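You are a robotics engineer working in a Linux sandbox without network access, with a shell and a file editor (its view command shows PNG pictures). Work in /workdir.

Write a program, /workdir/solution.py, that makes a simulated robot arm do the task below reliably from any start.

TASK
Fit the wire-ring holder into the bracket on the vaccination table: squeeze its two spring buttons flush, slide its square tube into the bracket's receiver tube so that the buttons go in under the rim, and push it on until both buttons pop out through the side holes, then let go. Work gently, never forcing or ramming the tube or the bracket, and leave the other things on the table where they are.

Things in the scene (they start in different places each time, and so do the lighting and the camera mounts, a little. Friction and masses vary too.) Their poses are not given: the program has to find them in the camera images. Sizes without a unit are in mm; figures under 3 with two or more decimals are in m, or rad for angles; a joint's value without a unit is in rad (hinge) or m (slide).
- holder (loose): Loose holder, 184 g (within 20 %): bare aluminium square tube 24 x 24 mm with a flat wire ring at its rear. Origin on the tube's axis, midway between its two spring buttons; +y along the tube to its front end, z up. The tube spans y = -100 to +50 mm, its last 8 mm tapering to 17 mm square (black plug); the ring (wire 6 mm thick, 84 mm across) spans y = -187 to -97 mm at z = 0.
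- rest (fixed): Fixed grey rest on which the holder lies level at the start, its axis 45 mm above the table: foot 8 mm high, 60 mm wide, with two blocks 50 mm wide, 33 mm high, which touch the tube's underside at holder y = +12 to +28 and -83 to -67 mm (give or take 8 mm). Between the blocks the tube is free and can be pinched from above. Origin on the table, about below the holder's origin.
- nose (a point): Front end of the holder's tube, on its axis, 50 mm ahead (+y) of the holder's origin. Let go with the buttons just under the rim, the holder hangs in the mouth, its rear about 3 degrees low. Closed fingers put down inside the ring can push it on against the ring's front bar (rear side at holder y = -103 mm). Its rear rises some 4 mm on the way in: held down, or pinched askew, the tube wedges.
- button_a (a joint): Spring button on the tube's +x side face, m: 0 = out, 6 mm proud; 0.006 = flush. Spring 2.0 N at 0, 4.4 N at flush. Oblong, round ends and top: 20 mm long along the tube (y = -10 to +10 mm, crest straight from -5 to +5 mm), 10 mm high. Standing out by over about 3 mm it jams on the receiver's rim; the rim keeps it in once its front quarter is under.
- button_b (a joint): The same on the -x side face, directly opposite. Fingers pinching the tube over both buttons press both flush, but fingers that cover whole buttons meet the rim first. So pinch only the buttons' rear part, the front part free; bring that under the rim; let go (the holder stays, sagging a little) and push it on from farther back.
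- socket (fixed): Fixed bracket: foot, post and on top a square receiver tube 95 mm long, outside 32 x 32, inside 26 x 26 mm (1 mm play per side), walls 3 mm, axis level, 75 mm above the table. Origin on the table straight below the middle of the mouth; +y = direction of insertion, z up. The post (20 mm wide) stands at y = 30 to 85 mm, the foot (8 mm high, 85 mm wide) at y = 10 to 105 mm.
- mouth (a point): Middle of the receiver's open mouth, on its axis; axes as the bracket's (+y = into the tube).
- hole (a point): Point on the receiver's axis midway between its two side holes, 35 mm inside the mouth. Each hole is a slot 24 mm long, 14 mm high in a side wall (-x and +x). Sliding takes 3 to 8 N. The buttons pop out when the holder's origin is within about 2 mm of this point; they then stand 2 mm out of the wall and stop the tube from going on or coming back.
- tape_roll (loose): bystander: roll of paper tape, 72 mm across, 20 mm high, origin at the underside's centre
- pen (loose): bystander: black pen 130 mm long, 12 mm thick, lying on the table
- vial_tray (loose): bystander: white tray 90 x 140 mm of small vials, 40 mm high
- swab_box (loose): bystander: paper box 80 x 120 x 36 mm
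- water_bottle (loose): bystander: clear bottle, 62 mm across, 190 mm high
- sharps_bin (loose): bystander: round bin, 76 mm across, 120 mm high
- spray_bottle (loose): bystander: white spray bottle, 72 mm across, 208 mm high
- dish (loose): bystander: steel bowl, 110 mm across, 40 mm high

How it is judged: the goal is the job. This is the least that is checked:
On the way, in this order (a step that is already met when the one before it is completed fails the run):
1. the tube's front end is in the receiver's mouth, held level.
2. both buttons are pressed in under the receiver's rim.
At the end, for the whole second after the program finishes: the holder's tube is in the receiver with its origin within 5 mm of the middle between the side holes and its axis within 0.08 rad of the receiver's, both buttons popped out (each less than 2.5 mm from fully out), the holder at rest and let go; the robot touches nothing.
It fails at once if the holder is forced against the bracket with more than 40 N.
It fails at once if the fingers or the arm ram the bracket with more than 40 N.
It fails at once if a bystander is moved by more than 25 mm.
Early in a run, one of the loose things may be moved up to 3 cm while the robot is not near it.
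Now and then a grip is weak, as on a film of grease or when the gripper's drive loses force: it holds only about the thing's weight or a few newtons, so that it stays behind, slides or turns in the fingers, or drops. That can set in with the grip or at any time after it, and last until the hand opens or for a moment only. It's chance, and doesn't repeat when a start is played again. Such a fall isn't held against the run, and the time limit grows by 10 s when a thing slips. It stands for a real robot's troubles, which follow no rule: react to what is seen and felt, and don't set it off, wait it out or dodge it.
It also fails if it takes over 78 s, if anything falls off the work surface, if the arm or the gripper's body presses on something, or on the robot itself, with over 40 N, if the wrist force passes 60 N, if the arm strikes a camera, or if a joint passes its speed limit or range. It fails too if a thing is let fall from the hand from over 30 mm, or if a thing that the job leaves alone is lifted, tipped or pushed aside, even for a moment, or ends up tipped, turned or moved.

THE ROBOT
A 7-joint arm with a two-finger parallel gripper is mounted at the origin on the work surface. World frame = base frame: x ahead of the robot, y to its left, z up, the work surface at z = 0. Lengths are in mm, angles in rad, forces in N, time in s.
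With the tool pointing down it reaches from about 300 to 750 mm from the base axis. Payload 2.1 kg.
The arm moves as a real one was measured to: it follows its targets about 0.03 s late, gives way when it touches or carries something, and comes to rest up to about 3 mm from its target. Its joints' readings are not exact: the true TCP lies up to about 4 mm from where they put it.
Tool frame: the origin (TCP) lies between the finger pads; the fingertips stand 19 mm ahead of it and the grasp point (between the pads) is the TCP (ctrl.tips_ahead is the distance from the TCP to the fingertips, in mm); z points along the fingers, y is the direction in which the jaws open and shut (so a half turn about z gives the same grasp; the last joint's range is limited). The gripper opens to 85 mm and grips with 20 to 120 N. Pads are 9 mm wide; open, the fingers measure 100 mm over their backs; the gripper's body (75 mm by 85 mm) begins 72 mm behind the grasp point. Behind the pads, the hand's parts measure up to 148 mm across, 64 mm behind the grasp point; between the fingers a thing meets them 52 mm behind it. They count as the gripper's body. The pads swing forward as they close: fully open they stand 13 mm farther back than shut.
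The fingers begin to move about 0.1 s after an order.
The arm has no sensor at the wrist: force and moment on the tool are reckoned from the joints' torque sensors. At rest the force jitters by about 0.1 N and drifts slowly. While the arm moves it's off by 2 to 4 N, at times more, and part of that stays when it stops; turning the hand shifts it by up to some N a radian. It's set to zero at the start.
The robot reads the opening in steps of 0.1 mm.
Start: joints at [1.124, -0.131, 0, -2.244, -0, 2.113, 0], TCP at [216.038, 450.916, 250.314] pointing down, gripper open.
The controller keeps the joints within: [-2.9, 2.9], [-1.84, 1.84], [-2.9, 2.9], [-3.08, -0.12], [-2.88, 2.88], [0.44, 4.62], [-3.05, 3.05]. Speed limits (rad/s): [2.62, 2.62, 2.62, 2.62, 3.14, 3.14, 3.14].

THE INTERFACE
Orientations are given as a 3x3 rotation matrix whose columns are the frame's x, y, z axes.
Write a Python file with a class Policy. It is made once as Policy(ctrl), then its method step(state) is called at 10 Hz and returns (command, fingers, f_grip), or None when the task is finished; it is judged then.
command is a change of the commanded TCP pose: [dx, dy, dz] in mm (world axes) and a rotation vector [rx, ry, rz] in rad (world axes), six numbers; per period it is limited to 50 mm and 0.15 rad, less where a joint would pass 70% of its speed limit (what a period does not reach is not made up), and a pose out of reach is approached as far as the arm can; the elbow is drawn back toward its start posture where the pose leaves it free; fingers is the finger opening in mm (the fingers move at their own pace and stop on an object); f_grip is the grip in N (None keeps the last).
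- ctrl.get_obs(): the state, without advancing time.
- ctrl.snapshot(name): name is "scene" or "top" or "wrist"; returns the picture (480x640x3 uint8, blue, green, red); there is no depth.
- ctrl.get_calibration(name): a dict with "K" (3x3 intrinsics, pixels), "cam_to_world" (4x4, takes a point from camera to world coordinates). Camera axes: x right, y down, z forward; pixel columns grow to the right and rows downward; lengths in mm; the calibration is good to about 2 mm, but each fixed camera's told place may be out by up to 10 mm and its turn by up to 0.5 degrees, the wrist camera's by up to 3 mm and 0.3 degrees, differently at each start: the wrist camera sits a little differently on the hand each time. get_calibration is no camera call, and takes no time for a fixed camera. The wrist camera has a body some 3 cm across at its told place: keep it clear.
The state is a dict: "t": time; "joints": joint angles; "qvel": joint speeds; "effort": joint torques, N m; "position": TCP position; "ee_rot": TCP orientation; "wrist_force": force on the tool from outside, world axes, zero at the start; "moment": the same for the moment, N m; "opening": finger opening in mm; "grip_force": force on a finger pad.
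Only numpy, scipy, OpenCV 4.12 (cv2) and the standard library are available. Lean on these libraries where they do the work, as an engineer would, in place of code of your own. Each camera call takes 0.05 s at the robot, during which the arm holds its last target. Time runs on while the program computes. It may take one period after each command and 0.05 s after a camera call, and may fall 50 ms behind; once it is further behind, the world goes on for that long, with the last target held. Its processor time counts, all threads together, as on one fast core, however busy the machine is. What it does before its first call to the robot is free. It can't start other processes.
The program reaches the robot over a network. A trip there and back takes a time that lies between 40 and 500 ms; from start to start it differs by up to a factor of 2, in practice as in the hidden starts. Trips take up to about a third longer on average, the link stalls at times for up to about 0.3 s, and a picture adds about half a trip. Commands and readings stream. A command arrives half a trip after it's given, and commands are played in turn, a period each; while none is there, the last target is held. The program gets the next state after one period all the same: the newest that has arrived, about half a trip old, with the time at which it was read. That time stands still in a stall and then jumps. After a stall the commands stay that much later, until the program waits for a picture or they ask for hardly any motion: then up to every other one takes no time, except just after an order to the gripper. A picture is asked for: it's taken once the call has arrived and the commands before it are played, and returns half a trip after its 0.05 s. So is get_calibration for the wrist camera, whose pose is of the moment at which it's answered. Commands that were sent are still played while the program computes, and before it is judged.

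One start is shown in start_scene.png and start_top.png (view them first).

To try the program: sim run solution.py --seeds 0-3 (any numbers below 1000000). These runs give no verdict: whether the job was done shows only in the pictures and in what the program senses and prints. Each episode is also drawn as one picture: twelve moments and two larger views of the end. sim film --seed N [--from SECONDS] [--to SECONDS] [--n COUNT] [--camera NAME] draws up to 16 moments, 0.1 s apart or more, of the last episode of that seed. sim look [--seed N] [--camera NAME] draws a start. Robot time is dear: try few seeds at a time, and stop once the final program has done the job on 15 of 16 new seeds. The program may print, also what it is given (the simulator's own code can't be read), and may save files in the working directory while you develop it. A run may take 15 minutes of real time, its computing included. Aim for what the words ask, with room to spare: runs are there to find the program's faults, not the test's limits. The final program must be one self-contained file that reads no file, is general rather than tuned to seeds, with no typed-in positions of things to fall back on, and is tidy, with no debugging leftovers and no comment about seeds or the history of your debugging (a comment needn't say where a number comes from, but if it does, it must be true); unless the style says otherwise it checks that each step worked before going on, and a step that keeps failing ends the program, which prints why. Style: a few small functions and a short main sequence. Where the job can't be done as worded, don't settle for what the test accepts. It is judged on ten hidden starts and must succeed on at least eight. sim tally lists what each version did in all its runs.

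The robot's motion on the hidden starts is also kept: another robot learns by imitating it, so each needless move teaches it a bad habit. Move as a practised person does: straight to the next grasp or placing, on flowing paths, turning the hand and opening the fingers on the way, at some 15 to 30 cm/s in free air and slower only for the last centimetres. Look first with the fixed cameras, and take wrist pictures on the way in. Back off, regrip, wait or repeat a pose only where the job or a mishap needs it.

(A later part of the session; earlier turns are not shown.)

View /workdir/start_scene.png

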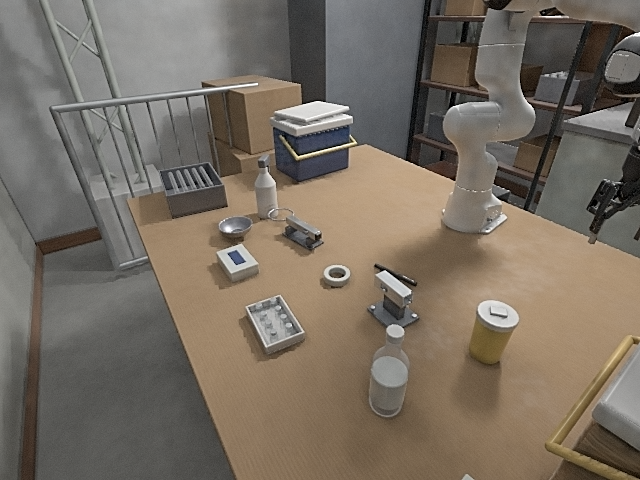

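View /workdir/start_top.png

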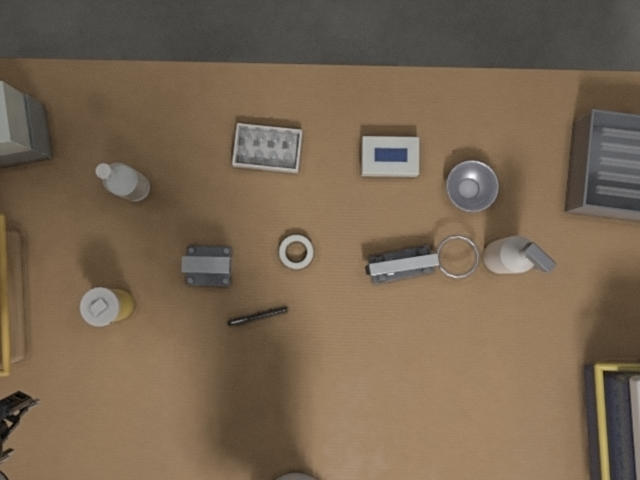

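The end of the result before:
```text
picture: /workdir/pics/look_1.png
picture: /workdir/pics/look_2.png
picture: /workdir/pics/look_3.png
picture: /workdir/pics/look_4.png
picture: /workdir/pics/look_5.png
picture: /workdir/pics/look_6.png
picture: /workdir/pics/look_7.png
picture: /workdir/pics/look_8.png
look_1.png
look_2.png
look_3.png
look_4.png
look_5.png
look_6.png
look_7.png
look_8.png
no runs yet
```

```bash
cd /workdir; python3 -c "
import cv2,numpy as np
I=[cv2.imread(f'pics/look_{i}.png') for i in range(1,9)]
print([i.shape for i in I])
cv2.imwrite('m.png',np.vstack([np.hstack(I[0:3]),np.hstack(I[3:6]),np.hstack(I[6:8]+[I[0]*0])]))"
```

View /workdir/m.png

```text
[(480, 640, 3), (480, 640, 3), (480, 640, 3), (480, 640, 3), (480, 640, 3), (480, 640, 3), (480, 640, 3), (480, 640, 3)]
```

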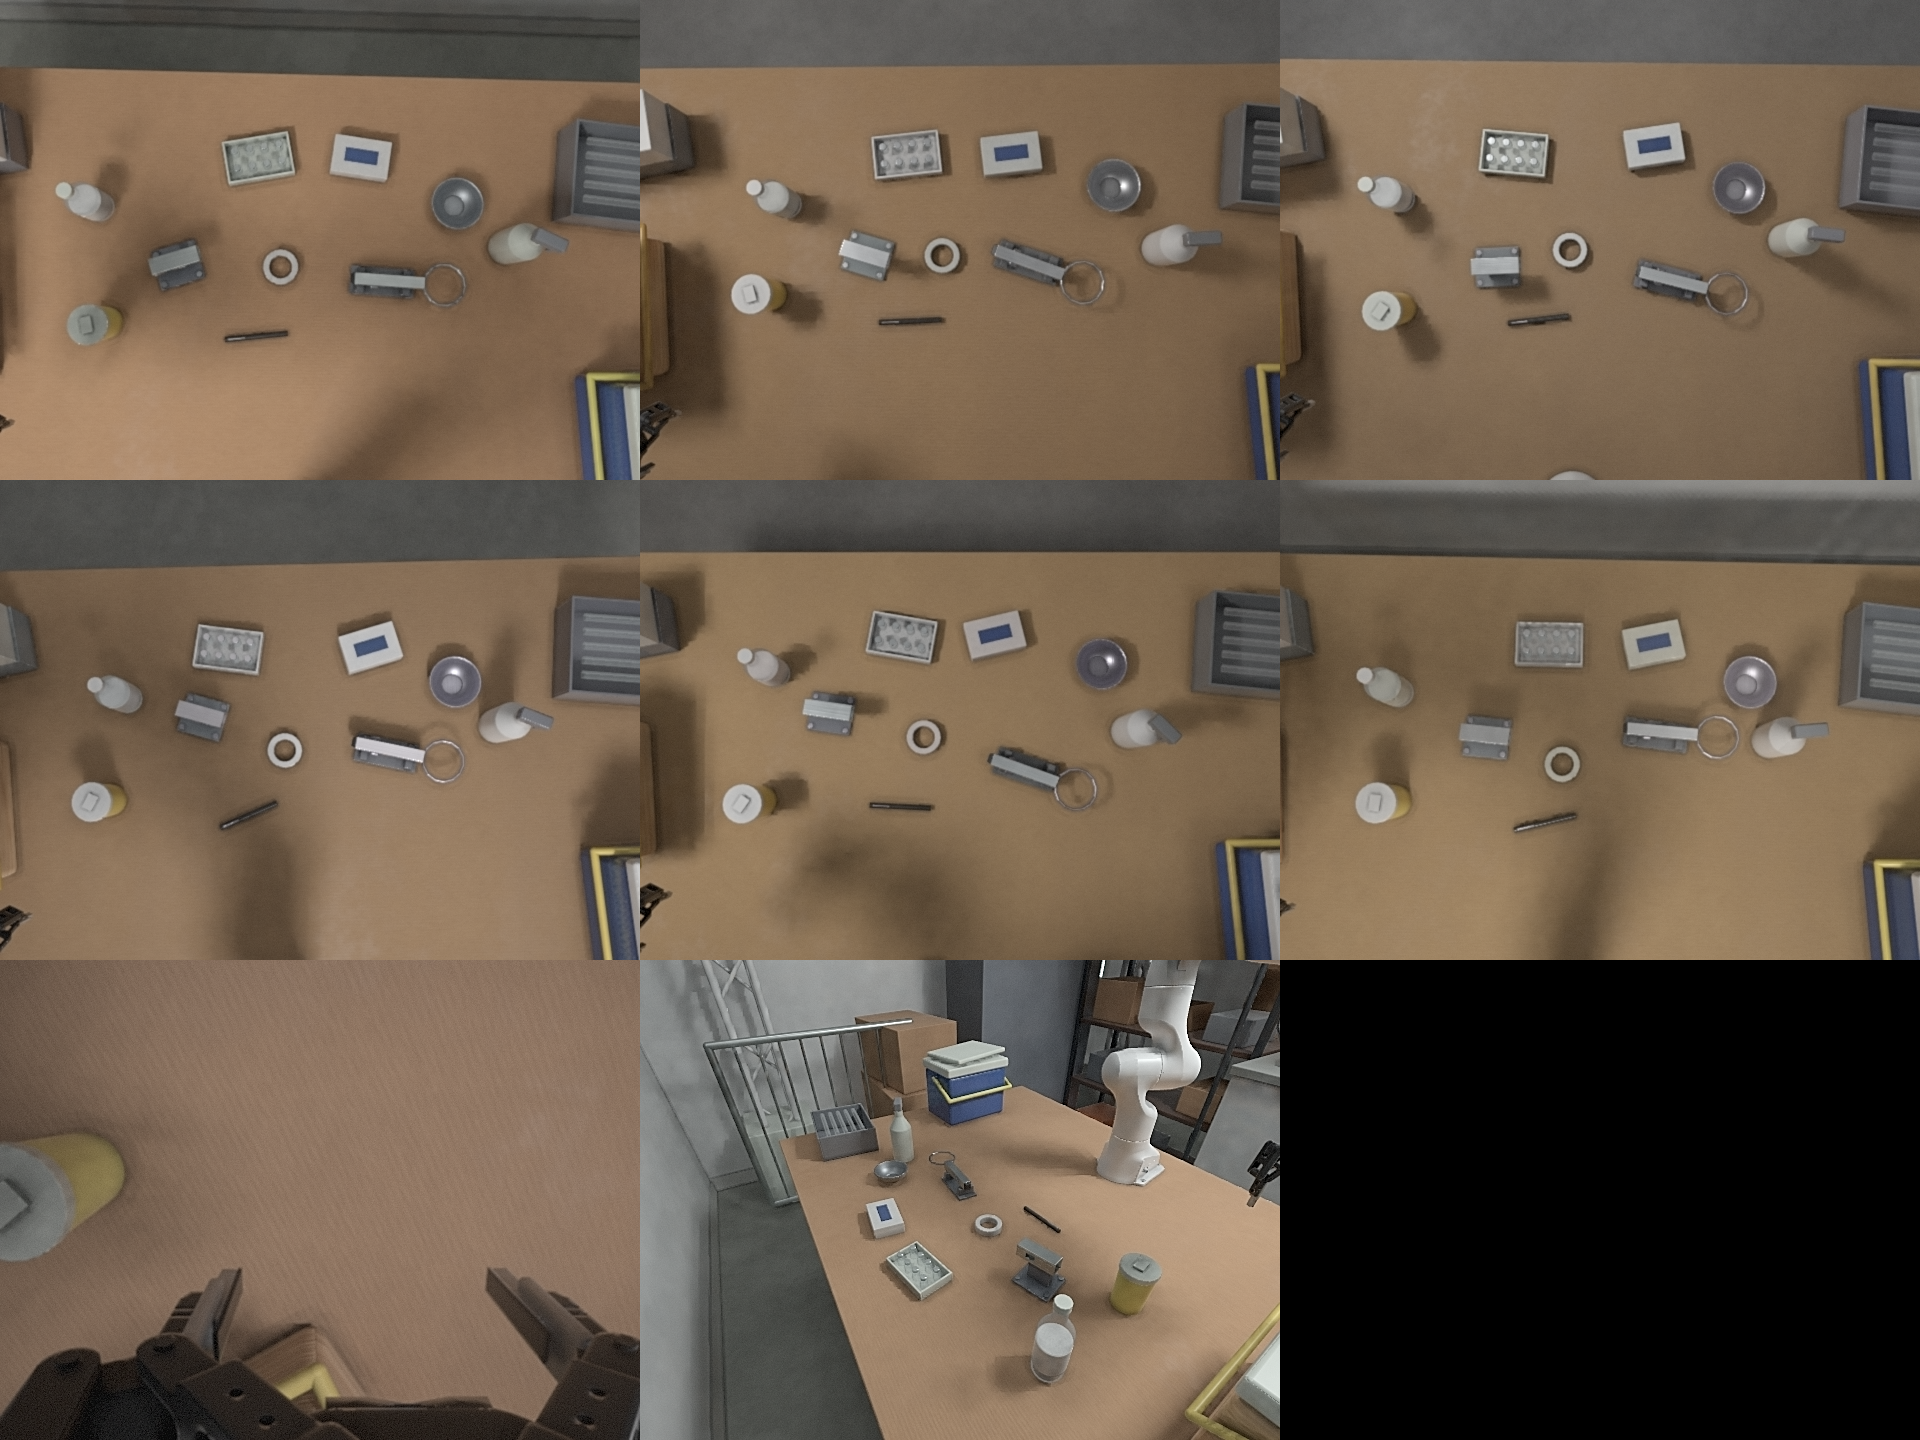

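```bash
cd /workdir; mkdir -p d; cat > probe0.py <<'E'
import numpy as np, cv2, pickle, time
np.set_printoptions(precision=3,suppress=True)
class Policy:
    def __init__(s,c):
        s.c=c
        o=c.get_obs(); print(o, c.tips_ahead, [a for a in dir(c) if not a.startswith('_')])
        D={}
        for n in ['top','scene','wrist']:
            im=c.snapshot(n); k=c.get_calibration(n); print(n,k,c.get_obs()['t']); D[n]=(im,k)
        T=np.eye(4);T[:3,:3]=o['ee_rot'];T[:3,3]=o['position']
        print(np.linalg.inv(T)@np.array(k['cam_to_world']))
        pickle.dump(D,open('d/p0_%d.pkl'%(D['top'][0].sum()%100000),'wb'))
    def step(s,st): return None
E
sim run probe0.py --seeds 0-1; ls d
```

```text
seed 0: ran (1.88 s)
  peaks (forces smoothed over 0.04 s; joint_speed as a share of its limit): {'wrist_N': 0.03, 'joint_speed': 0.0}
  printed:
    {'t': 0.0, 'joints': array([ 1.124, -0.132,  0.   , -2.246, -0.   ,  2.112,  0.   ]), 'qvel': array([-0.001, -0.001, -0.001,  0.   ,  0.   ,  0.001,  0.   ]), 'effort': array([ -0.043, -26.722,  -0.119,  24.096,   0.684,   2.755,  -0.033]), 'position': array([215.593, 449.976, 249.697]), 'ee_rot': array([[ 0.432,  0.902, -0.001],
           [ 0.902, -0.432, -0.002],
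           [-0.002,  0.   , -1.   ]]), 'wrist_force': array([0., 0., 0.]), 'moment': array([-0.004, -0.003, -0.007]), 'grip_force': 0.0, 'opening': 85.38600000000001} 19.0 ['Unreachable', 'get_calibration', 'get_obs', 'snapshot', 'tips_ahead']
    top {'K': array([[575.385,   0.   , 318.266],
           [  0.   , 575.385, 240.782],
           [  0.   ,   0.   ,   1.   ]]), 'cam_to_world': array([[   0.008,   -0.995,    0.102,  453.49 ],
           [  -1.   ,   -0.008,    0.002,  -46.896],
           [  -0.001,   -0.102,   -0.995, 1223.924],
           [   0.   ,    0.   ,    0.   ,    1.   ]])} 0.125
    scene {'K': array([[358.904,   0.   , 317.288],
           [  0.   , 358.904, 243.687],
           [  0.   ,   0.   ,   1.   ]]), 'cam_to_world': array([[ -0.851,   0.307,  -0.426, 967.826],
           [  0.525,   0.512,  -0.68 , 602.161],
           [  0.01 ,  -0.802,  -0.597, 638.298],
           [  0.   ,   0.   ,   0.   ,   1.   ]])} 0.2667
    wrist {'K': array([[483.681,   0.   , 314.248],
           [  0.   , 483.681, 235.7  ],
           [  0.   ,   0.   ,   1.   ]]), 'cam_to_world': array([[ -0.902,   0.419,   0.103, 203.163],
           [  0.431,   0.875,   0.219, 380.349],
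           [  0.001,   0.242,  -0.97 , 402.063],
           [  0.   ,   0.   ,   0.   ,   1.   ]])} 0.5417
    [[  -0.001    0.97     0.244  -68.463]
     [  -1.      -0.      -0.001   18.878]
     [  -0.001   -0.244    0.97  -152.231]
     [   0.       0.       0.       1.   ]]
seed 1: ran (1.82 s)
  peaks (forces smoothed over 0.04 s; joint_speed as a share of its limit): {'wrist_N': 0.03, 'joint_speed': 0.0}
  printed:
    {'t': 0.0, 'joints': array([ 1.124, -0.132,  0.   , -2.246, -0.   ,  2.112, -0.   ]), 'qvel': array([-0.001, -0.   ,  0.001,  0.001,  0.001,  0.001,  0.   ]), 'effort': array([ -0.037, -26.677,  -0.098,  24.149,   0.724,   2.772,  -0.034]), 'position': array([215.594, 449.977, 249.694]), 'ee_rot': array([[ 0.432,  0.902, -0.001],
           [ 0.902, -0.432, -0.002],
           [-0.002,  0.   , -1.   ]]), 'wrist_force': array([0., 0., 0.]), 'moment': array([ 0.007, -0.015,  0.004]), 'grip_force': 0.0, 'opening': 85.38600000000001} 19.0 ['Unreachable', 'get_calibration', 'get_obs', 'snapshot', 'tips_ahead']
    top {'K': array([[575.385,   0.   , 318.266],
           [  0.   , 575.385, 240.782],
           [  0.   ,   0.   ,   1.   ]]), 'cam_to_world': array([[   0.014,   -0.994,    0.106,  447.902],
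           [  -1.   ,   -0.017,   -0.021,  -24.71 ],
           [   0.023,   -0.106,   -0.994, 1202.636],
           [   0.   ,    0.   ,    0.   ,    1.   ]])} 0.1167
    scene {'K': array([[358.904,   0.   , 317.288],
           [  0.   , 358.904, 243.687],
           [  0.   ,   0.   ,   1.   ]]), 'cam_to_world': array([[ -0.873,   0.307,  -0.379, 953.708],
           [  0.488,   0.521,  -0.701, 624.078],
           [ -0.018,  -0.796,  -0.605, 634.906],
           [  0.   ,   0.   ,   0.   ,   1.   ]])} 0.2583
    wrist {'K': array([[483.681,   0.   , 314.248],
           [  0.   , 483.681, 235.7  ],
           [  0.   ,   0.   ,   1.   ]]), 'cam_to_world': array([[ -0.902,   0.419,   0.103, 203.164],
           [  0.431,   0.875,   0.219, 380.349],
           [  0.001,   0.242,  -0.97 , 402.062],
           [  0.   ,   0.   ,   0.   ,   1.   ]])} 0.4833
    [[  -0.001    0.97     0.244  -68.464]
     [  -1.      -0.      -0.001   18.878]
     [  -0.001   -0.244    0.97  -152.233]
     [   0.       0.       0.       1.   ]]
2 run
p0_2729.pkl
p0_53680.pkl
```

```bash
cd /workdir; python3 -c "
import cv2,numpy as np
I=[cv2.imread(f'pics/look_{i}.png') for i in (1,2,5,6)]
cv2.imwrite('m.png',np.vstack([cv2.resize(i[205:335,140:480],None,fx=4,fy=4,interpolation=cv2.INTER_CUBIC) for i in I]))"
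```

View /workdir/m.png

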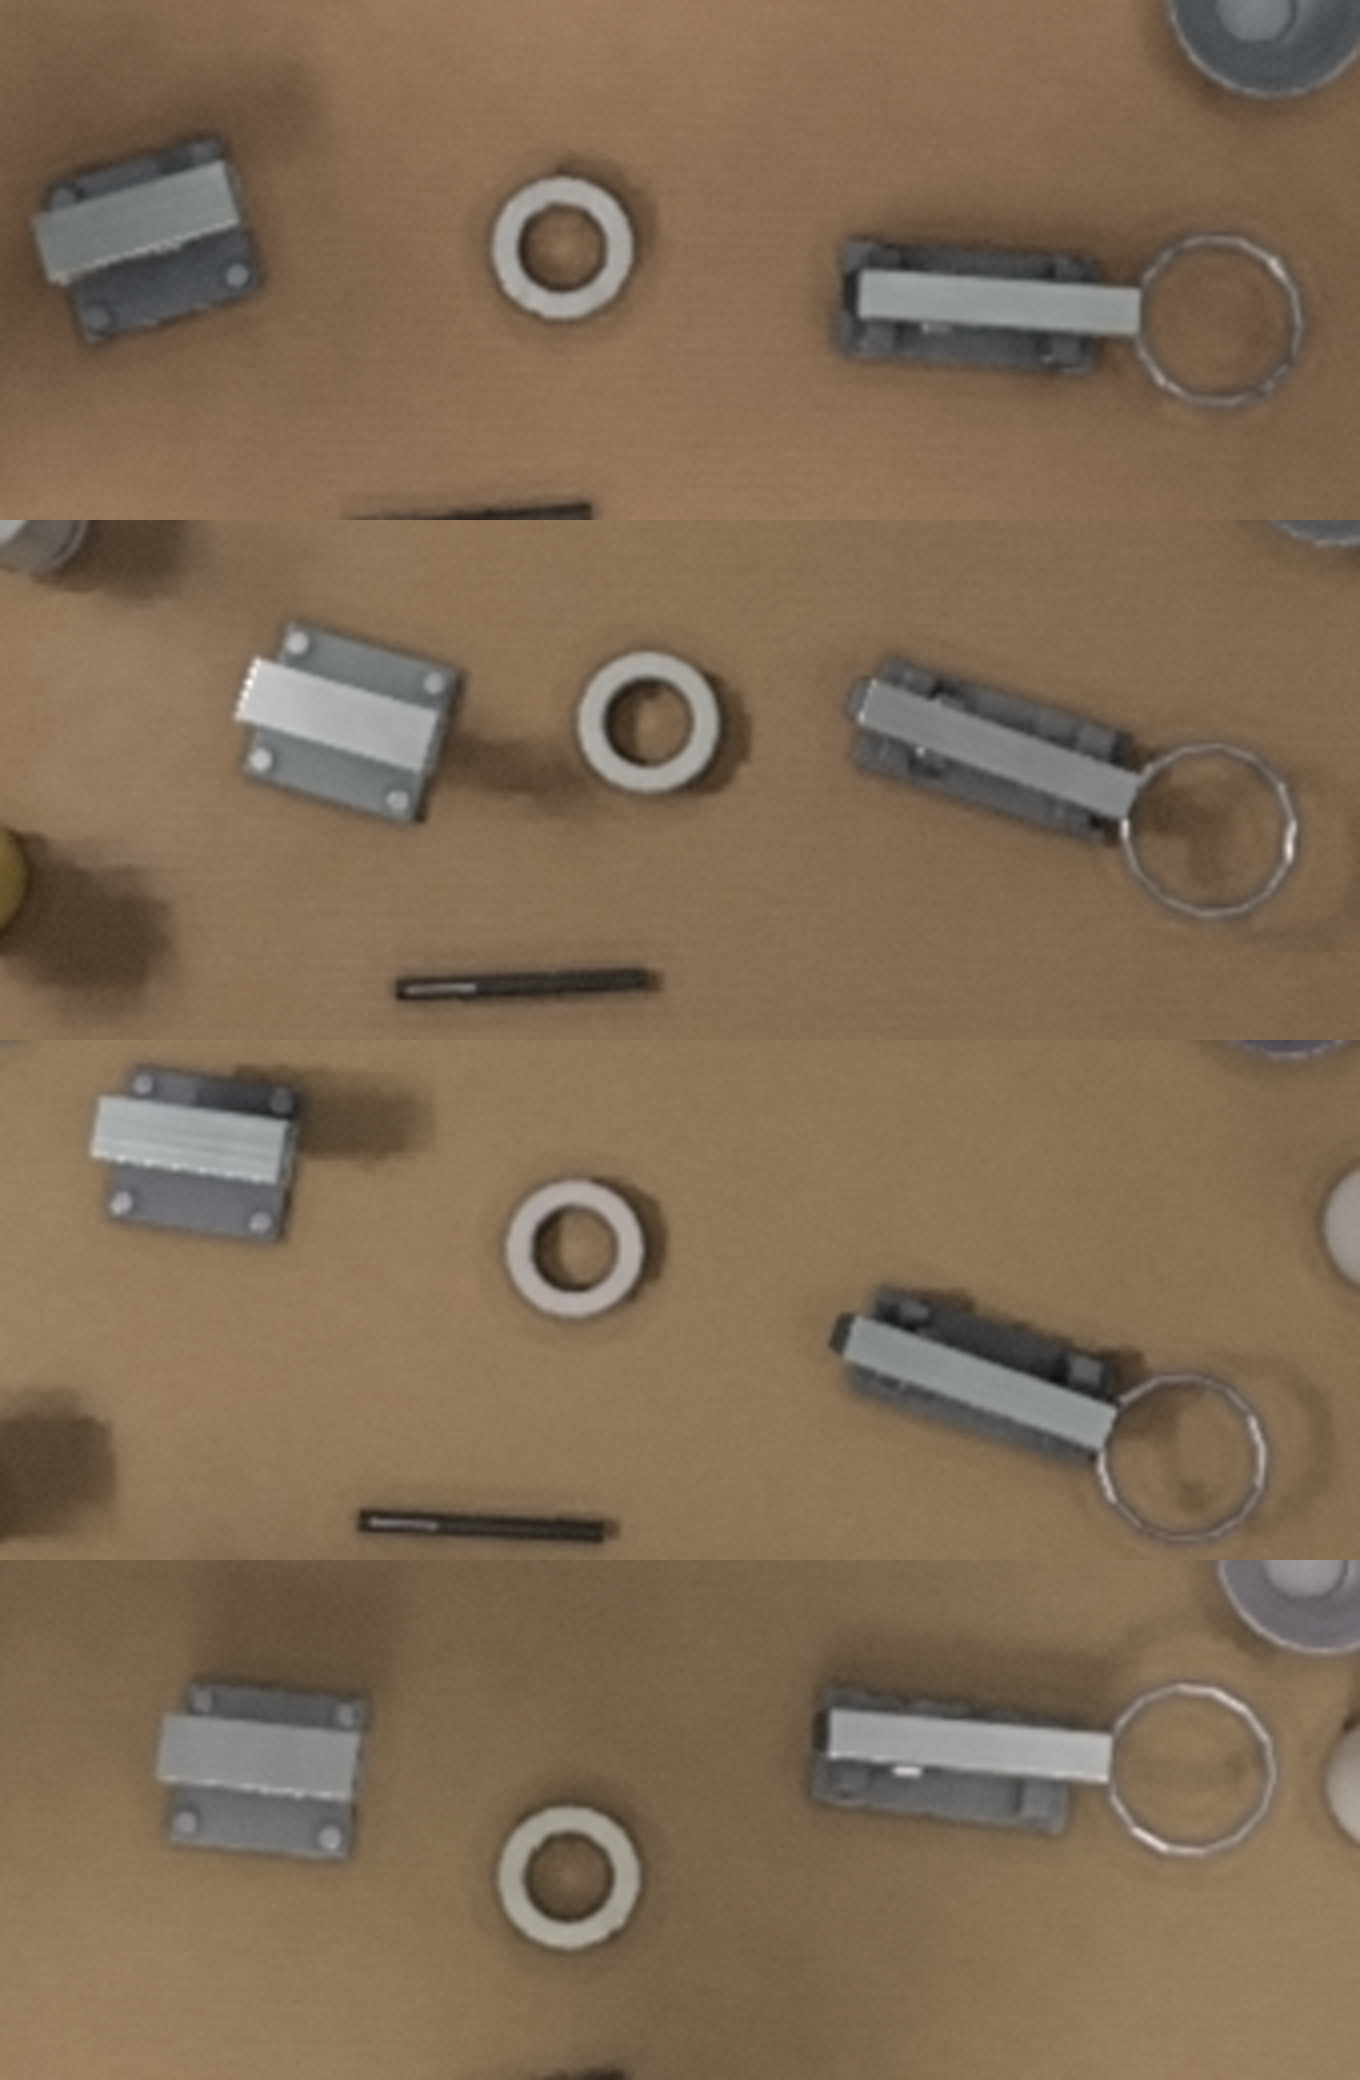

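```bash
cd /workdir; for s in 7 8 9 10 11 12 13 14 15 16 17 18; do sim look --seed $s --camera top >/dev/null; done
cat > vis0.py <<'E'
import numpy as np, cv2
from scipy.spatial.transform import Rotation as Rot
def pose(p,yaw=0.):
    T=np.eye(4);T[:3,:3]=Rot.from_rotvec([0,0,yaw]).as_matrix();T[:3,3]=p;return T
def apply(T,p): return np.asarray(p,float)@T[:3,:3].T+T[:3,3]
class View:
    def __init__(s,im,cal):
        s.im=im; s.cam=np.array(cal['cam_to_world']); s.K=np.array(cal['K']); s.P=s.K@np.linalg.inv(s.cam)[:3]
        f=cv2.GaussianBlur(im.astype(np.float32),(0,0),0.7)+8
        s.light=np.log(f.mean(2)); brown=(f[...,2]-f[...,0])/f.sum(2)
        s.grey=np.clip(1.3*(1-brown/np.percentile(brown[::8,::8],70)),0,1)
    def px(s,p):
        h=p@s.P[:,:3].T+s.P[:,3]; return h[...,:2]/h[...,2:]
    def on_plane(s,uv,z):
        d=np.c_[uv,np.ones(len(uv))]@np.linalg.inv(s.P[:,:3]).T
        return s.cam[:3,3]+d*((z-s.cam[2,3])/d[:,2:])
    def at(s,im,p):
        return cv2.remap(im,s.px(p).astype(np.float32),None,cv2.INTER_LINEAR)
def grid(xs,ys,z): return np.array([(x,y,z) for x in xs for y in ys],float)
def circ(r):
    a=np.linspace(0.6,2*np.pi-0.6,10); return np.c_[r*np.sin(a),r*np.cos(a)-142,0*a]
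ys=np.linspace(-70,35,5); yb=np.linspace(8,87,4)
HOLDER=dict(mid=(0,-30,12),light=(np.r_[grid((-7,7),ys,12),grid((-5,5),(37,),12)],np.r_[grid((-18,18),ys,12),grid((-5,5),(48,),12)]),
  grey=(np.r_[circ(42),circ(42)],np.r_[circ(30),circ(54)]))
BR=dict(mid=(0,47,16),light=(np.r_[grid((-11,11),yb,16),grid((-8,8),(5,90),16)],np.r_[grid((-23,23),yb,16),grid((-8,8),(-6,101),16)]),
  grey=(np.r_[grid((-36,36),(17,44,71,98),-67),grid((-30,30),(17,98),-67)],np.r_[grid((-50,50),(17,44,71,98),-67),grid((-34,34),(3,112),-67)]))
def score(v,m,pts,yaw):
    R=pose((0,0,0),yaw)[:3,:3]; tot=0
    for im,(a,b),cap in((v.light,m['light'],.25),(v.grey,m['grey'],.5)):
        i,o=[v.at(im,pts[:,None]+(q-m['mid'])@R.T) for q in (a,b)]
        tot=tot+np.clip((i-o)/cap,-1,1).mean(1)/2
    return tot
def find(v,m,z,dbg=False):
    ok=(v.grey>.6)&(v.light>cv2.blur(v.light,(31,31))+.05)
    ok=cv2.erode(ok.astype(np.uint8),np.ones((5,5)))
    pts=v.on_plane(np.argwhere(ok[::2,::2])[:,::-1]*2.,z+m['mid'][2])
    r=np.hypot(*pts[:,:2].T); pts=pts[(r>280)&(r<780)]
    yaws=np.radians(np.arange(-180,180,3))
    S=np.array([score(v,m,pts,y) for y in yaws]); i,j=np.unravel_index(S.argmax(),S.shape)
    if dbg: print(len(pts),'%.2f other %.2f flip %.2f'%(S.max(),S[:,np.linalg.norm(pts-pts[j],axis=1)>60].max(),np.roll(S,60-i,0)[:3].max()),pts[j].round(),np.degrees(yaws[i]).round(),end=' | ')
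    return pose(pts[j],yaws[i])@pose(-np.array(m['mid']))
if __name__=='__main__':
    import pickle,time
    cal=pickle.load(open('d/p0_2729.pkl','rb'))['top'][1]
    for i in list(range(1,7))+list(range(9,21)):
        v=View(cv2.imread(f'pics/look_{i}.png'),cal); t=time.process_time()
        find(v,HOLDER,45,1);find(v,BR,75,1);print(time.process_time()-t)
E
OMP_NUM_THREADS=1 python3 vis0.py
```

```text
1189 1.00 other 0.52 flip 0.59 [ 494. -193.   57.] -3.0 | 1278 1.00 other 0.72 flip 0.76 [525. 233.  91.] 15.0 | 0.45216281
1078 0.99 other 0.46 flip 0.57 [ 526. -193.   57.] -18.0 | 1130 1.00 other 0.72 flip 0.81 [538. 133.  91.] -18.0 | 0.41145128499999994
1285 0.98 other 0.52 flip 0.55 [ 498. -201.   57.] -15.0 | 1347 1.00 other 0.61 flip 0.77 [518. 152.  91.] 0.0 | 0.48480417900000017
1310 1.00 other 0.70 flip 0.50 [ 518. -193.   57.] -12.0 | 1327 1.00 other 0.66 flip 0.76 [576. 181.  91.] -18.0 | 0.48907565500000016
1179 0.93 other 0.51 flip 0.51 [ 474. -181.   57.] -18.0 | 1222 1.00 other 0.76 flip 0.76 [583. 208.  91.] -12.0 | 0.4468176559999999
1154 1.00 other 0.78 flip 0.63 [ 554. -177.   57.] -6.0 | 1194 1.00 other 0.67 flip 0.76 [541. 168.  91.] -6.0 | 0.4341970820000003
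1125 1.00 other 0.48 flip 0.56 [ 502. -173.   57.] 12.0 | 1164 1.00 other 0.65 flip 0.78 [564. 188.  91.] -18.0 | 0.4193334430000002
1212 1.00 other 0.54 flip 0.50 [ 550. -205.   57.] -9.0 | 1278 1.00 other 0.75 flip 0.79 [521. 209.  91.] 15.0 | 0.46375310599999997
1169 0.98 other 0.47 flip 0.50 [ 530. -161.   57.] 15.0 | 1217 1.00 other 0.77 flip 0.75 [565. 146.  91.] 9.0 | 0.44135846
1055 1.00 other 0.64 flip 0.50 [ 531. -246.   57.] 15.0 | 1111 1.00 other 0.69 flip 0.78 [589. 123.  91.] -9.0 | 0.40608772799999926
846 0.97 other 0.45 flip 0.49 [ 506. -165.   57.] -15.0 | 912 0.94 other 0.65 flip 0.79 [534. 148.  91.] -21.0 | 0.3325022339999997
1002 1.00 other 0.44 flip 0.50 [ 515. -225.   57.] -15.0 | 1086 1.00 other 0.75 flip 0.77 [537. 206.  91.] -15.0 | 0.3926975629999996
1001 0.99 other 0.48 flip 0.53 [ 490. -149.   57.] -15.0 | 1059 0.99 other 0.71 flip 0.78 [595. 197.  91.] -12.0 | 0.3883197489999999
1013 1.00 other 0.50 flip 0.51 [ 526. -205.   57.] 6.0 | 1048 1.00 other 0.64 flip 0.79 [553. 145.  91.] 12.0 | 0.39434163499999997
1096 1.00 other 0.50 flip 0.51 [ 523. -221.   57.] -3.0 | 1127 1.00 other 0.77 flip 0.77 [556. 195.  91.] -21.0 | 0.41594730999999996
999 1.00 other 0.44 flip 0.55 [ 470. -166.   57.] 0.0 | 1026 1.00 other 0.71 flip 0.75 [550. 110.  91.] -6.0 | 0.3769594850000004
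1228 0.97 other 0.55 flip 0.57 [ 494. -205.   57.] 6.0 | 1303 1.00 other 0.73 flip 0.76 [588. 143.  91.] -9.0 | 0.46572722699999947
932 0.99 other 0.77 flip 0.56 [ 586. -189.   57.] 6.0 | 994 0.86 other 0.66 flip 0.71 [549. 191.  91.] -15.0 | 0.36135026699999884
```

```bash
cd /workdir; sed '/^if __name__/,$d' vis0.py > probe1.py; cat >> probe1.py <<'E'
import pickle
np.set_printoptions(precision=2,suppress=True,linewidth=200)
HAND=np.array([[0,-1,0,0],[-1,0,0,0],[0,0,-1,0],[0,0,0,1.]])
class Policy:
    def __init__(s,c):
        s.c=c; s.st=c.get_obs(); s.cmd=s.tcp(); s.g=s.main(); s.op=85; s.D=[]
    def tcp(s):
        T=np.eye(4);T[:3,:3]=s.st['ee_rot'];T[:3,3]=s.st['position'];return T
    def step(s,st):
        s.st=st; return next(s.g,None)
    def move(s,T,v=200):
        d=T[:3,3]-s.cmd[:3,3]; r=Rot.from_matrix(T[:3,:3]@s.cmd[:3,:3].T).as_rotvec()
        n=int(max(np.linalg.norm(d)/v,np.linalg.norm(r)/.85,.5)*10)+1
        u=np.linspace(0,1,n+1)
        for k in np.diff(3*u*u-2*u**3): yield np.r_[d,r]*k,s.op,40
        s.cmd=T
    def snap(s,name):
        for i in range(6):
            yield np.zeros(6),s.op,40
            if i in(2,5): print(name,s.st['t'],s.tcp()[:3,3]-s.cmd[:3,3],1000*Rot.from_matrix(s.tcp()[:3,:3]@s.cmd[:3,:3].T).as_rotvec(),s.st['wrist_force'],s.st['moment'],s.st['opening'])
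        s.D.append((name,s.c.snapshot('wrist'),s.c.get_calibration('wrist'),s.tcp()))
    def main(s):
        v=View(s.c.snapshot('top'),s.c.get_calibration('top'))
        H=find(v,HOLDER,45);B=find(v,BR,75)
        s.op=50
        yield from s.move(B@pose((0,0,150))@HAND); yield from s.snap('b0')
        yield from s.move(H@pose((0,-7,90))@HAND); yield from s.snap('h1')
        yield from s.move(H@pose((0,-7,42))@HAND); yield from s.snap('h2')
        s.op=24
        yield from s.move(B@pose((0,-65,25))@HAND); yield from s.snap('b1')
        yield from s.move(B@pose((0,-35,50))@HAND); yield from s.snap('b2')
        s.op=0
        yield from s.move(B@pose((0,-65,5))@HAND); yield from s.snap('b3')
        print(s.st['joints'])
        pickle.dump((H,B,s.D),open('d/p1_%d.pkl'%H[0,3],'wb'))
E
sim run probe1.py --seeds 1-2; python3 -c "
import cv2,numpy as np,pickle,glob
R=[]
for f in sorted(glob.glob('d/p1*')):
    I=[d[1] for d in pickle.load(open(f,'rb'))[2]]; R+=[np.hstack(I[:3]),np.hstack(I[3:])]
cv2.imwrite('m.png',np.vstack(R))"
```

View /workdir/m.png

```text
seed 1: ran (15.12 s, 0.57 s of it while the program computed)
  peaks (forces smoothed over 0.04 s; joint_speed as a share of its limit): {'wrist_N': 1.33, 'joint_speed': 0.26}
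  printed:
    b0 3.8917 [ 0.29  1.   -0.04] [-1.16 -4.03  2.79] [-8.7   7.24 -1.05] [ 0.33  0.12 -0.73] 50.008
    b0 4.1917 [ 0.31  1.06 -0.14] [ 0.51 -3.31  2.45] [-8.7   6.93 -1.09] [ 0.32  0.13 -0.73] 50.008
    h1 6.625 [-0.15  1.83  0.34] [-2.12  0.63  2.7 ] [-6.42  8.41  0.05] [ 0.26  0.06 -0.73] 50.008
    h1 6.925 [-0.05  1.78  0.11] [ 0.81 -0.04  1.56] [-6.47  8.37 -0.15] [ 0.28  0.06 -0.75] 50.008
    h2 8.0667 [0.57 1.07 0.17] [-2.64  0.21 -0.57] [-7.07  7.24  0.96] [ 0.13  0.09 -0.75] 50.008
    h2 8.3667 [ 0.51  1.38 -0.15] [-0.3   0.11  0.57] [-7.31  7.06  1.15] [ 0.13  0.1  -0.75] 50.008
    b1 10.3917 [0.5  0.55 0.28] [ 1.02 -3.04 -0.81] [-7.43  5.53  0.35] [ 0.13  0.09 -0.64] 23.94
    b1 10.6917 [0.41 0.74 0.17] [-1.34 -3.35  0.53] [-7.55  6.31 -0.02] [ 0.22  0.11 -0.65] 23.94
    b2 11.8167 [0.93 0.22 0.07] [-2.48 -3.92  1.38] [-8.41  5.31 -1.1 ] [ 0.26  0.1  -0.72] 23.94
    b2 12.1167 [0.79 0.59 0.  ] [-2.78 -3.85  0.79] [-7.93  5.   -0.45] [ 0.22  0.12 -0.67] 23.94
    b3 13.2417 [0.88 0.34 0.15] [-3.92 -1.78 -0.06] [-8.65  5.81  0.77] [ 0.16  0.13 -0.75] 0.0
    b3 13.55 [0.81 0.66 0.15] [-3.33 -1.65 -0.13] [-7.94  6.35  1.06] [ 0.14  0.09 -0.7 ] 0.0
    [ 0.19  0.31  0.03 -2.16 -0.02  2.47  1.54]
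seed 2: ran (15.34 s, 0.55 s of it while the program computed)
  peaks (forces smoothed over 0.04 s; joint_speed as a share of its limit): {'wrist_N': 4.21, 'joint_speed': 0.27}
  printed:
    b0 4.675 [0.41 0.58 0.11] [-2.96 -3.99  3.15] [-2.47  2.02  1.07] [-0.   -0.12 -0.07] 50.008
    b0 4.975 [0.45 0.43 0.11] [-2.89 -3.97  2.83] [-2.12  1.87  0.75] [-0.03 -0.16 -0.06] 50.008
    h1 6.9417 [0.28 1.81 0.04] [-2.2   0.69  3.02] [-3.45  2.05 -0.29] [-0.02 -0.29  0.01] 50.008
    h1 7.2417 [ 0.24  1.37 -0.26] [0.5  0.47 2.02] [-4.79  1.22  0.09] [-0.04 -0.31  0.09] 50.008
    h2 8.4167 [0.6  0.95 0.13] [-2.86  0.51 -0.88] [-3.14  0.91 -0.28] [-0.05 -0.26  0.05] 50.008
    h2 8.7167 [ 0.55  1.27 -0.13] [-0.51  0.46  0.54] [-3.41  0.29 -0.55] [-0.  -0.3  0.1] 50.008
    b1 10.3917 [1.11 0.76 0.28] [ 0.81 -1.55  1.85] [-3.57  0.36 -0.13] [-0.01 -0.27  0.08] 23.94
    b1 10.6917 [1.06 1.11 0.27] [ 0.72 -1.55  2.03] [-3.33  0.19 -0.49] [-0.01 -0.29  0.08] 23.94
    b2 11.9417 [1.05 1.3  0.37] [ 0.46 -2.24  1.38] [-2.52  0.47  0.87] [-0.   -0.14  0.04] 23.94
    b2 12.25 [1.09 1.08 0.36] [ 0.16 -2.3   1.08] [-2.28  0.73  0.55] [-0.01 -0.16  0.04] 23.94
    b3 13.425 [ 0.38  0.53 -0.01] [-2.76  0.07 -0.59] [-3.97  0.53  0.25] [ 0.   -0.26  0.1 ] 0.0
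    b3 13.7167 [0.39 0.53 0.  ] [-2.76  0.04 -0.59] [-3.78  0.79  0.08] [-0.02 -0.25  0.05] 0.0
    [ 0.12  0.17  0.01 -2.37 -0.01  2.54  2.02]
seed 1 drawn, picture: /workdir/pics/film_4_1.png
seed 2 drawn, picture: /workdir/pics/film_4_2.png
2 run
```

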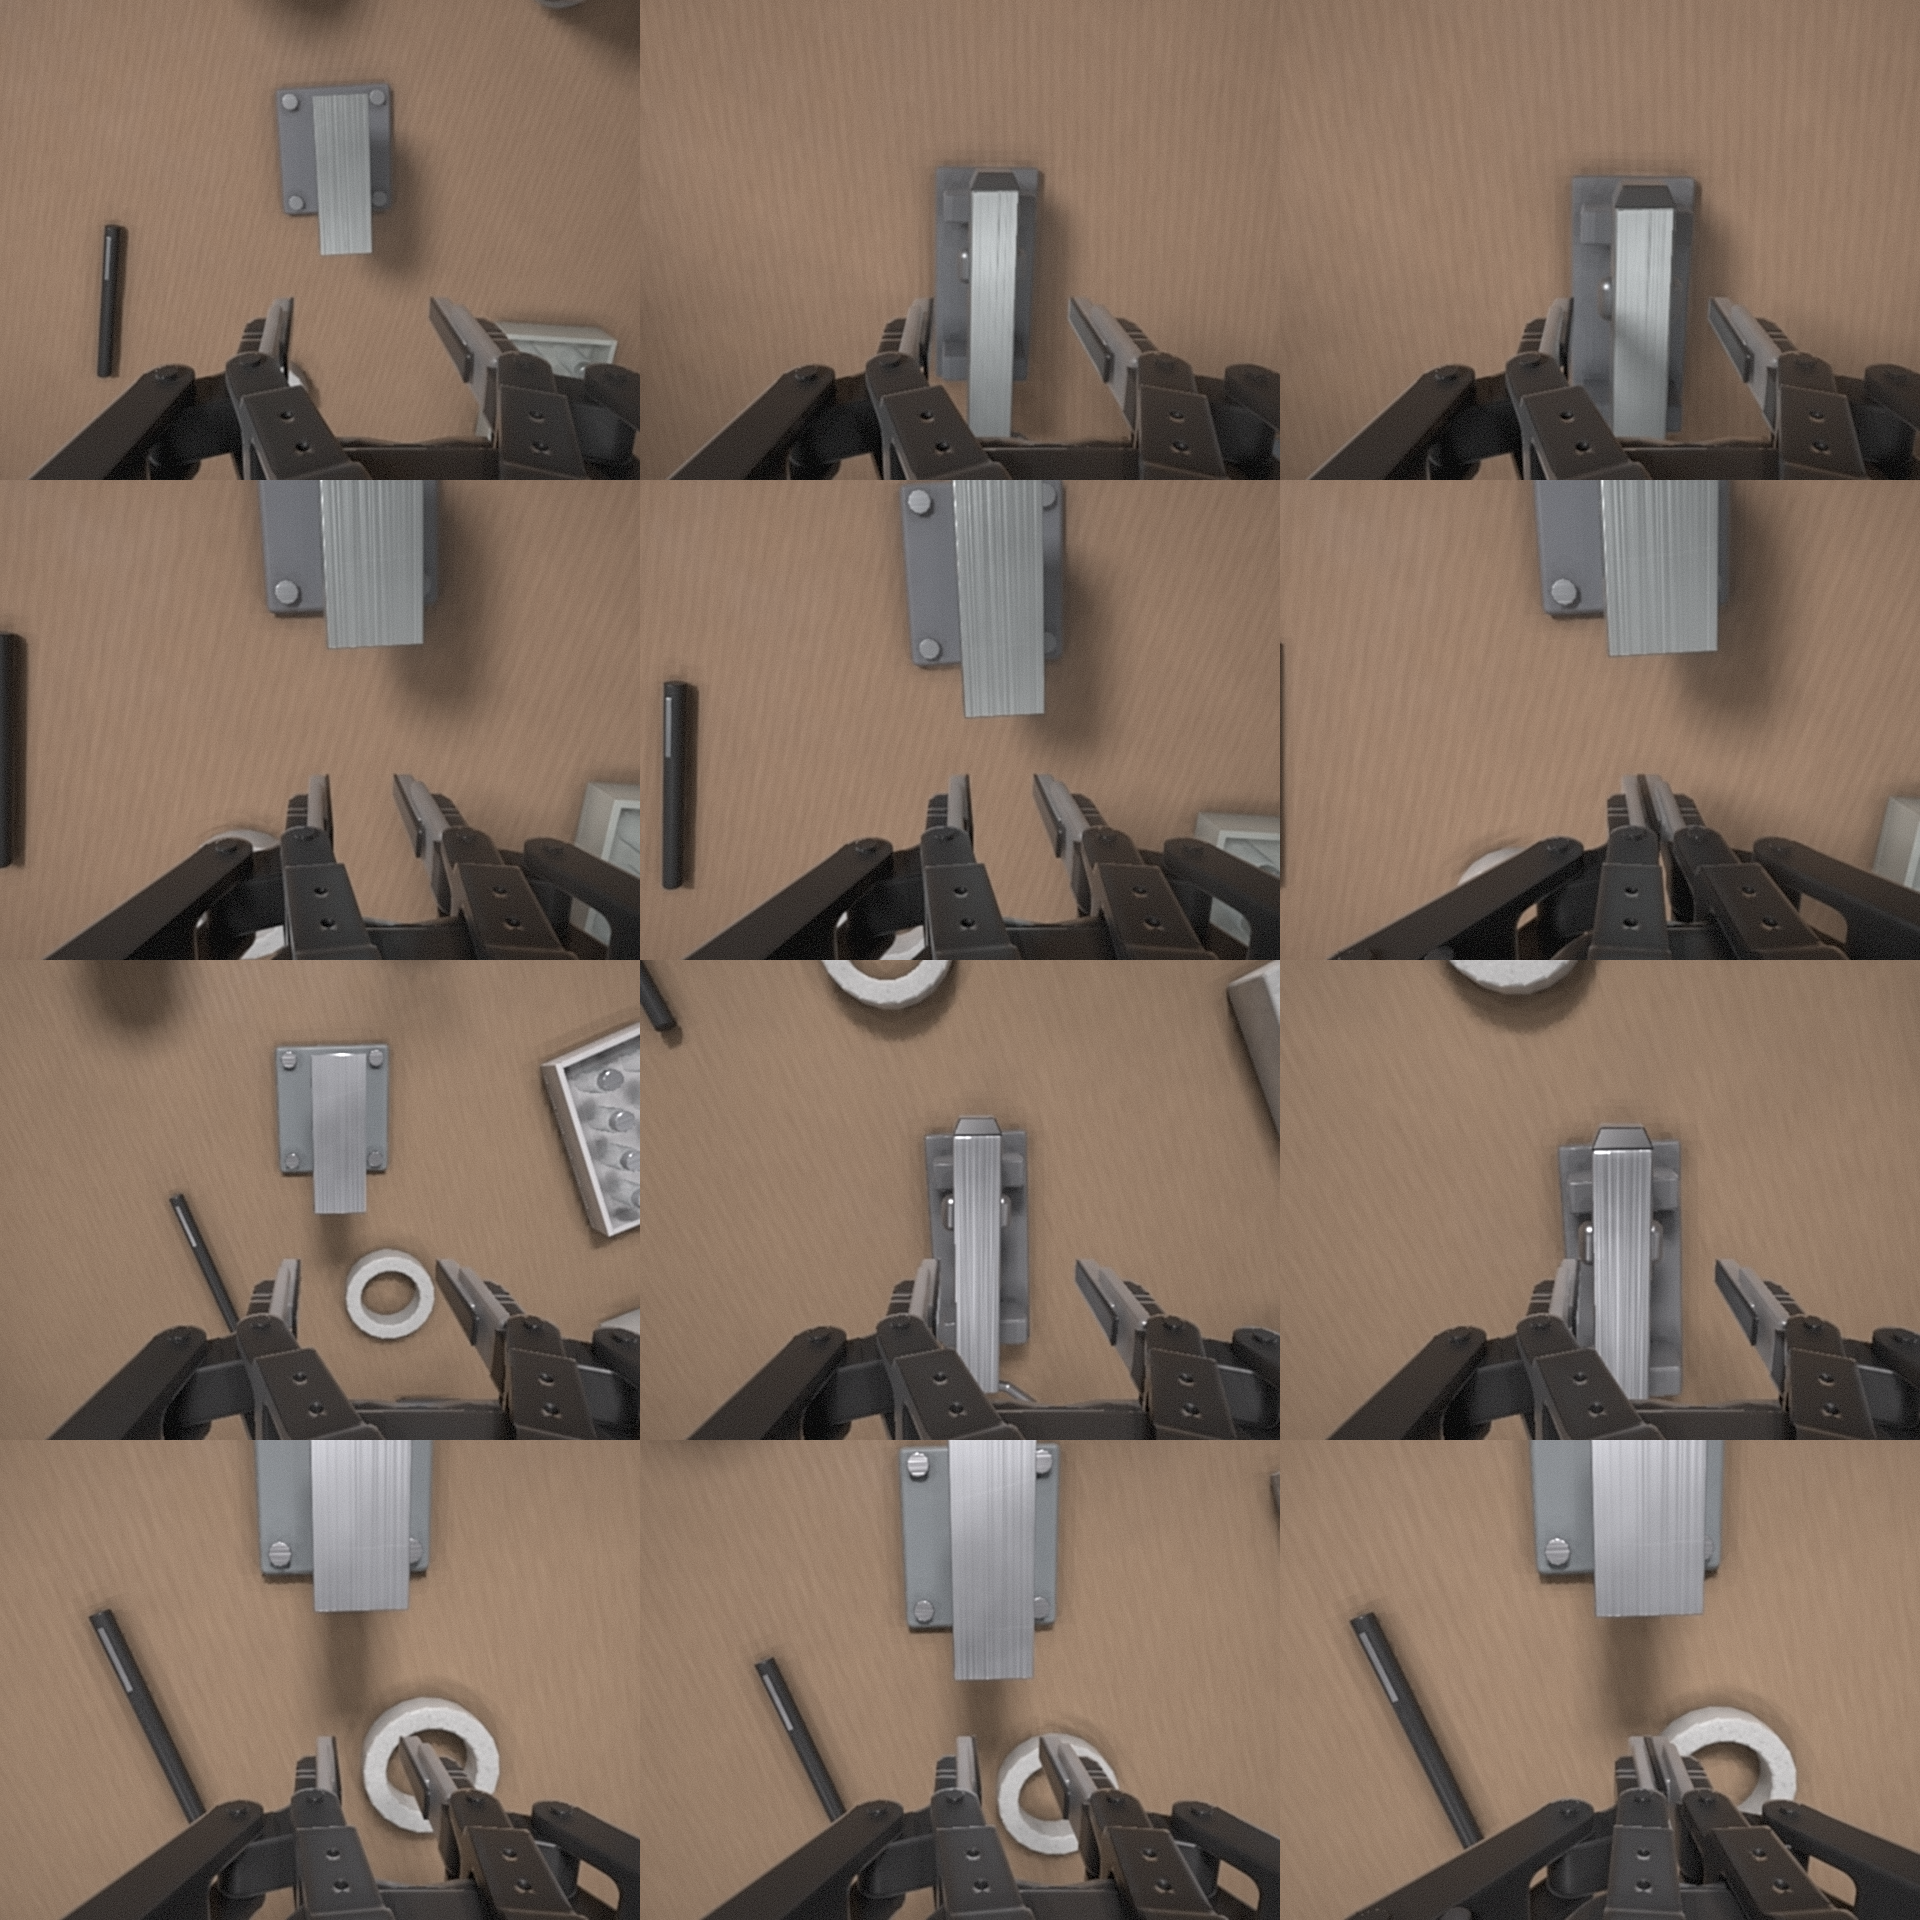

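```bash
cd /workdir; cat > z.py <<'E'
from vis0 import *
import pickle,glob
R=[]
for f in sorted(glob.glob('d/p1*')):
    D=pickle.load(open(f,'rb'))[2]
    for k,op in((0,50),(3,24)):
        n,im,cal,T=D[k]; v=View(im,cal)
        c=cv2.resize(im[280:380,240:520],None,fx=5,fy=5,interpolation=cv2.INTER_CUBIC)
        c=cv2.convertScaleAbs(c,alpha=1.5)
        for p in v.px(apply(T,[(x,y*op/2,z) for x in(-4.5,4.5) for y in(-1,1) for z in (19,0,-19)])):
            cv2.circle(c,tuple(((p-(240,280)+.5)*5).astype(int).tolist()),2,(0,0,255),-1)
        R.append(c)
cv2.imwrite('m.png',np.vstack(R))
E
python3 z.py
```

View /workdir/m.png

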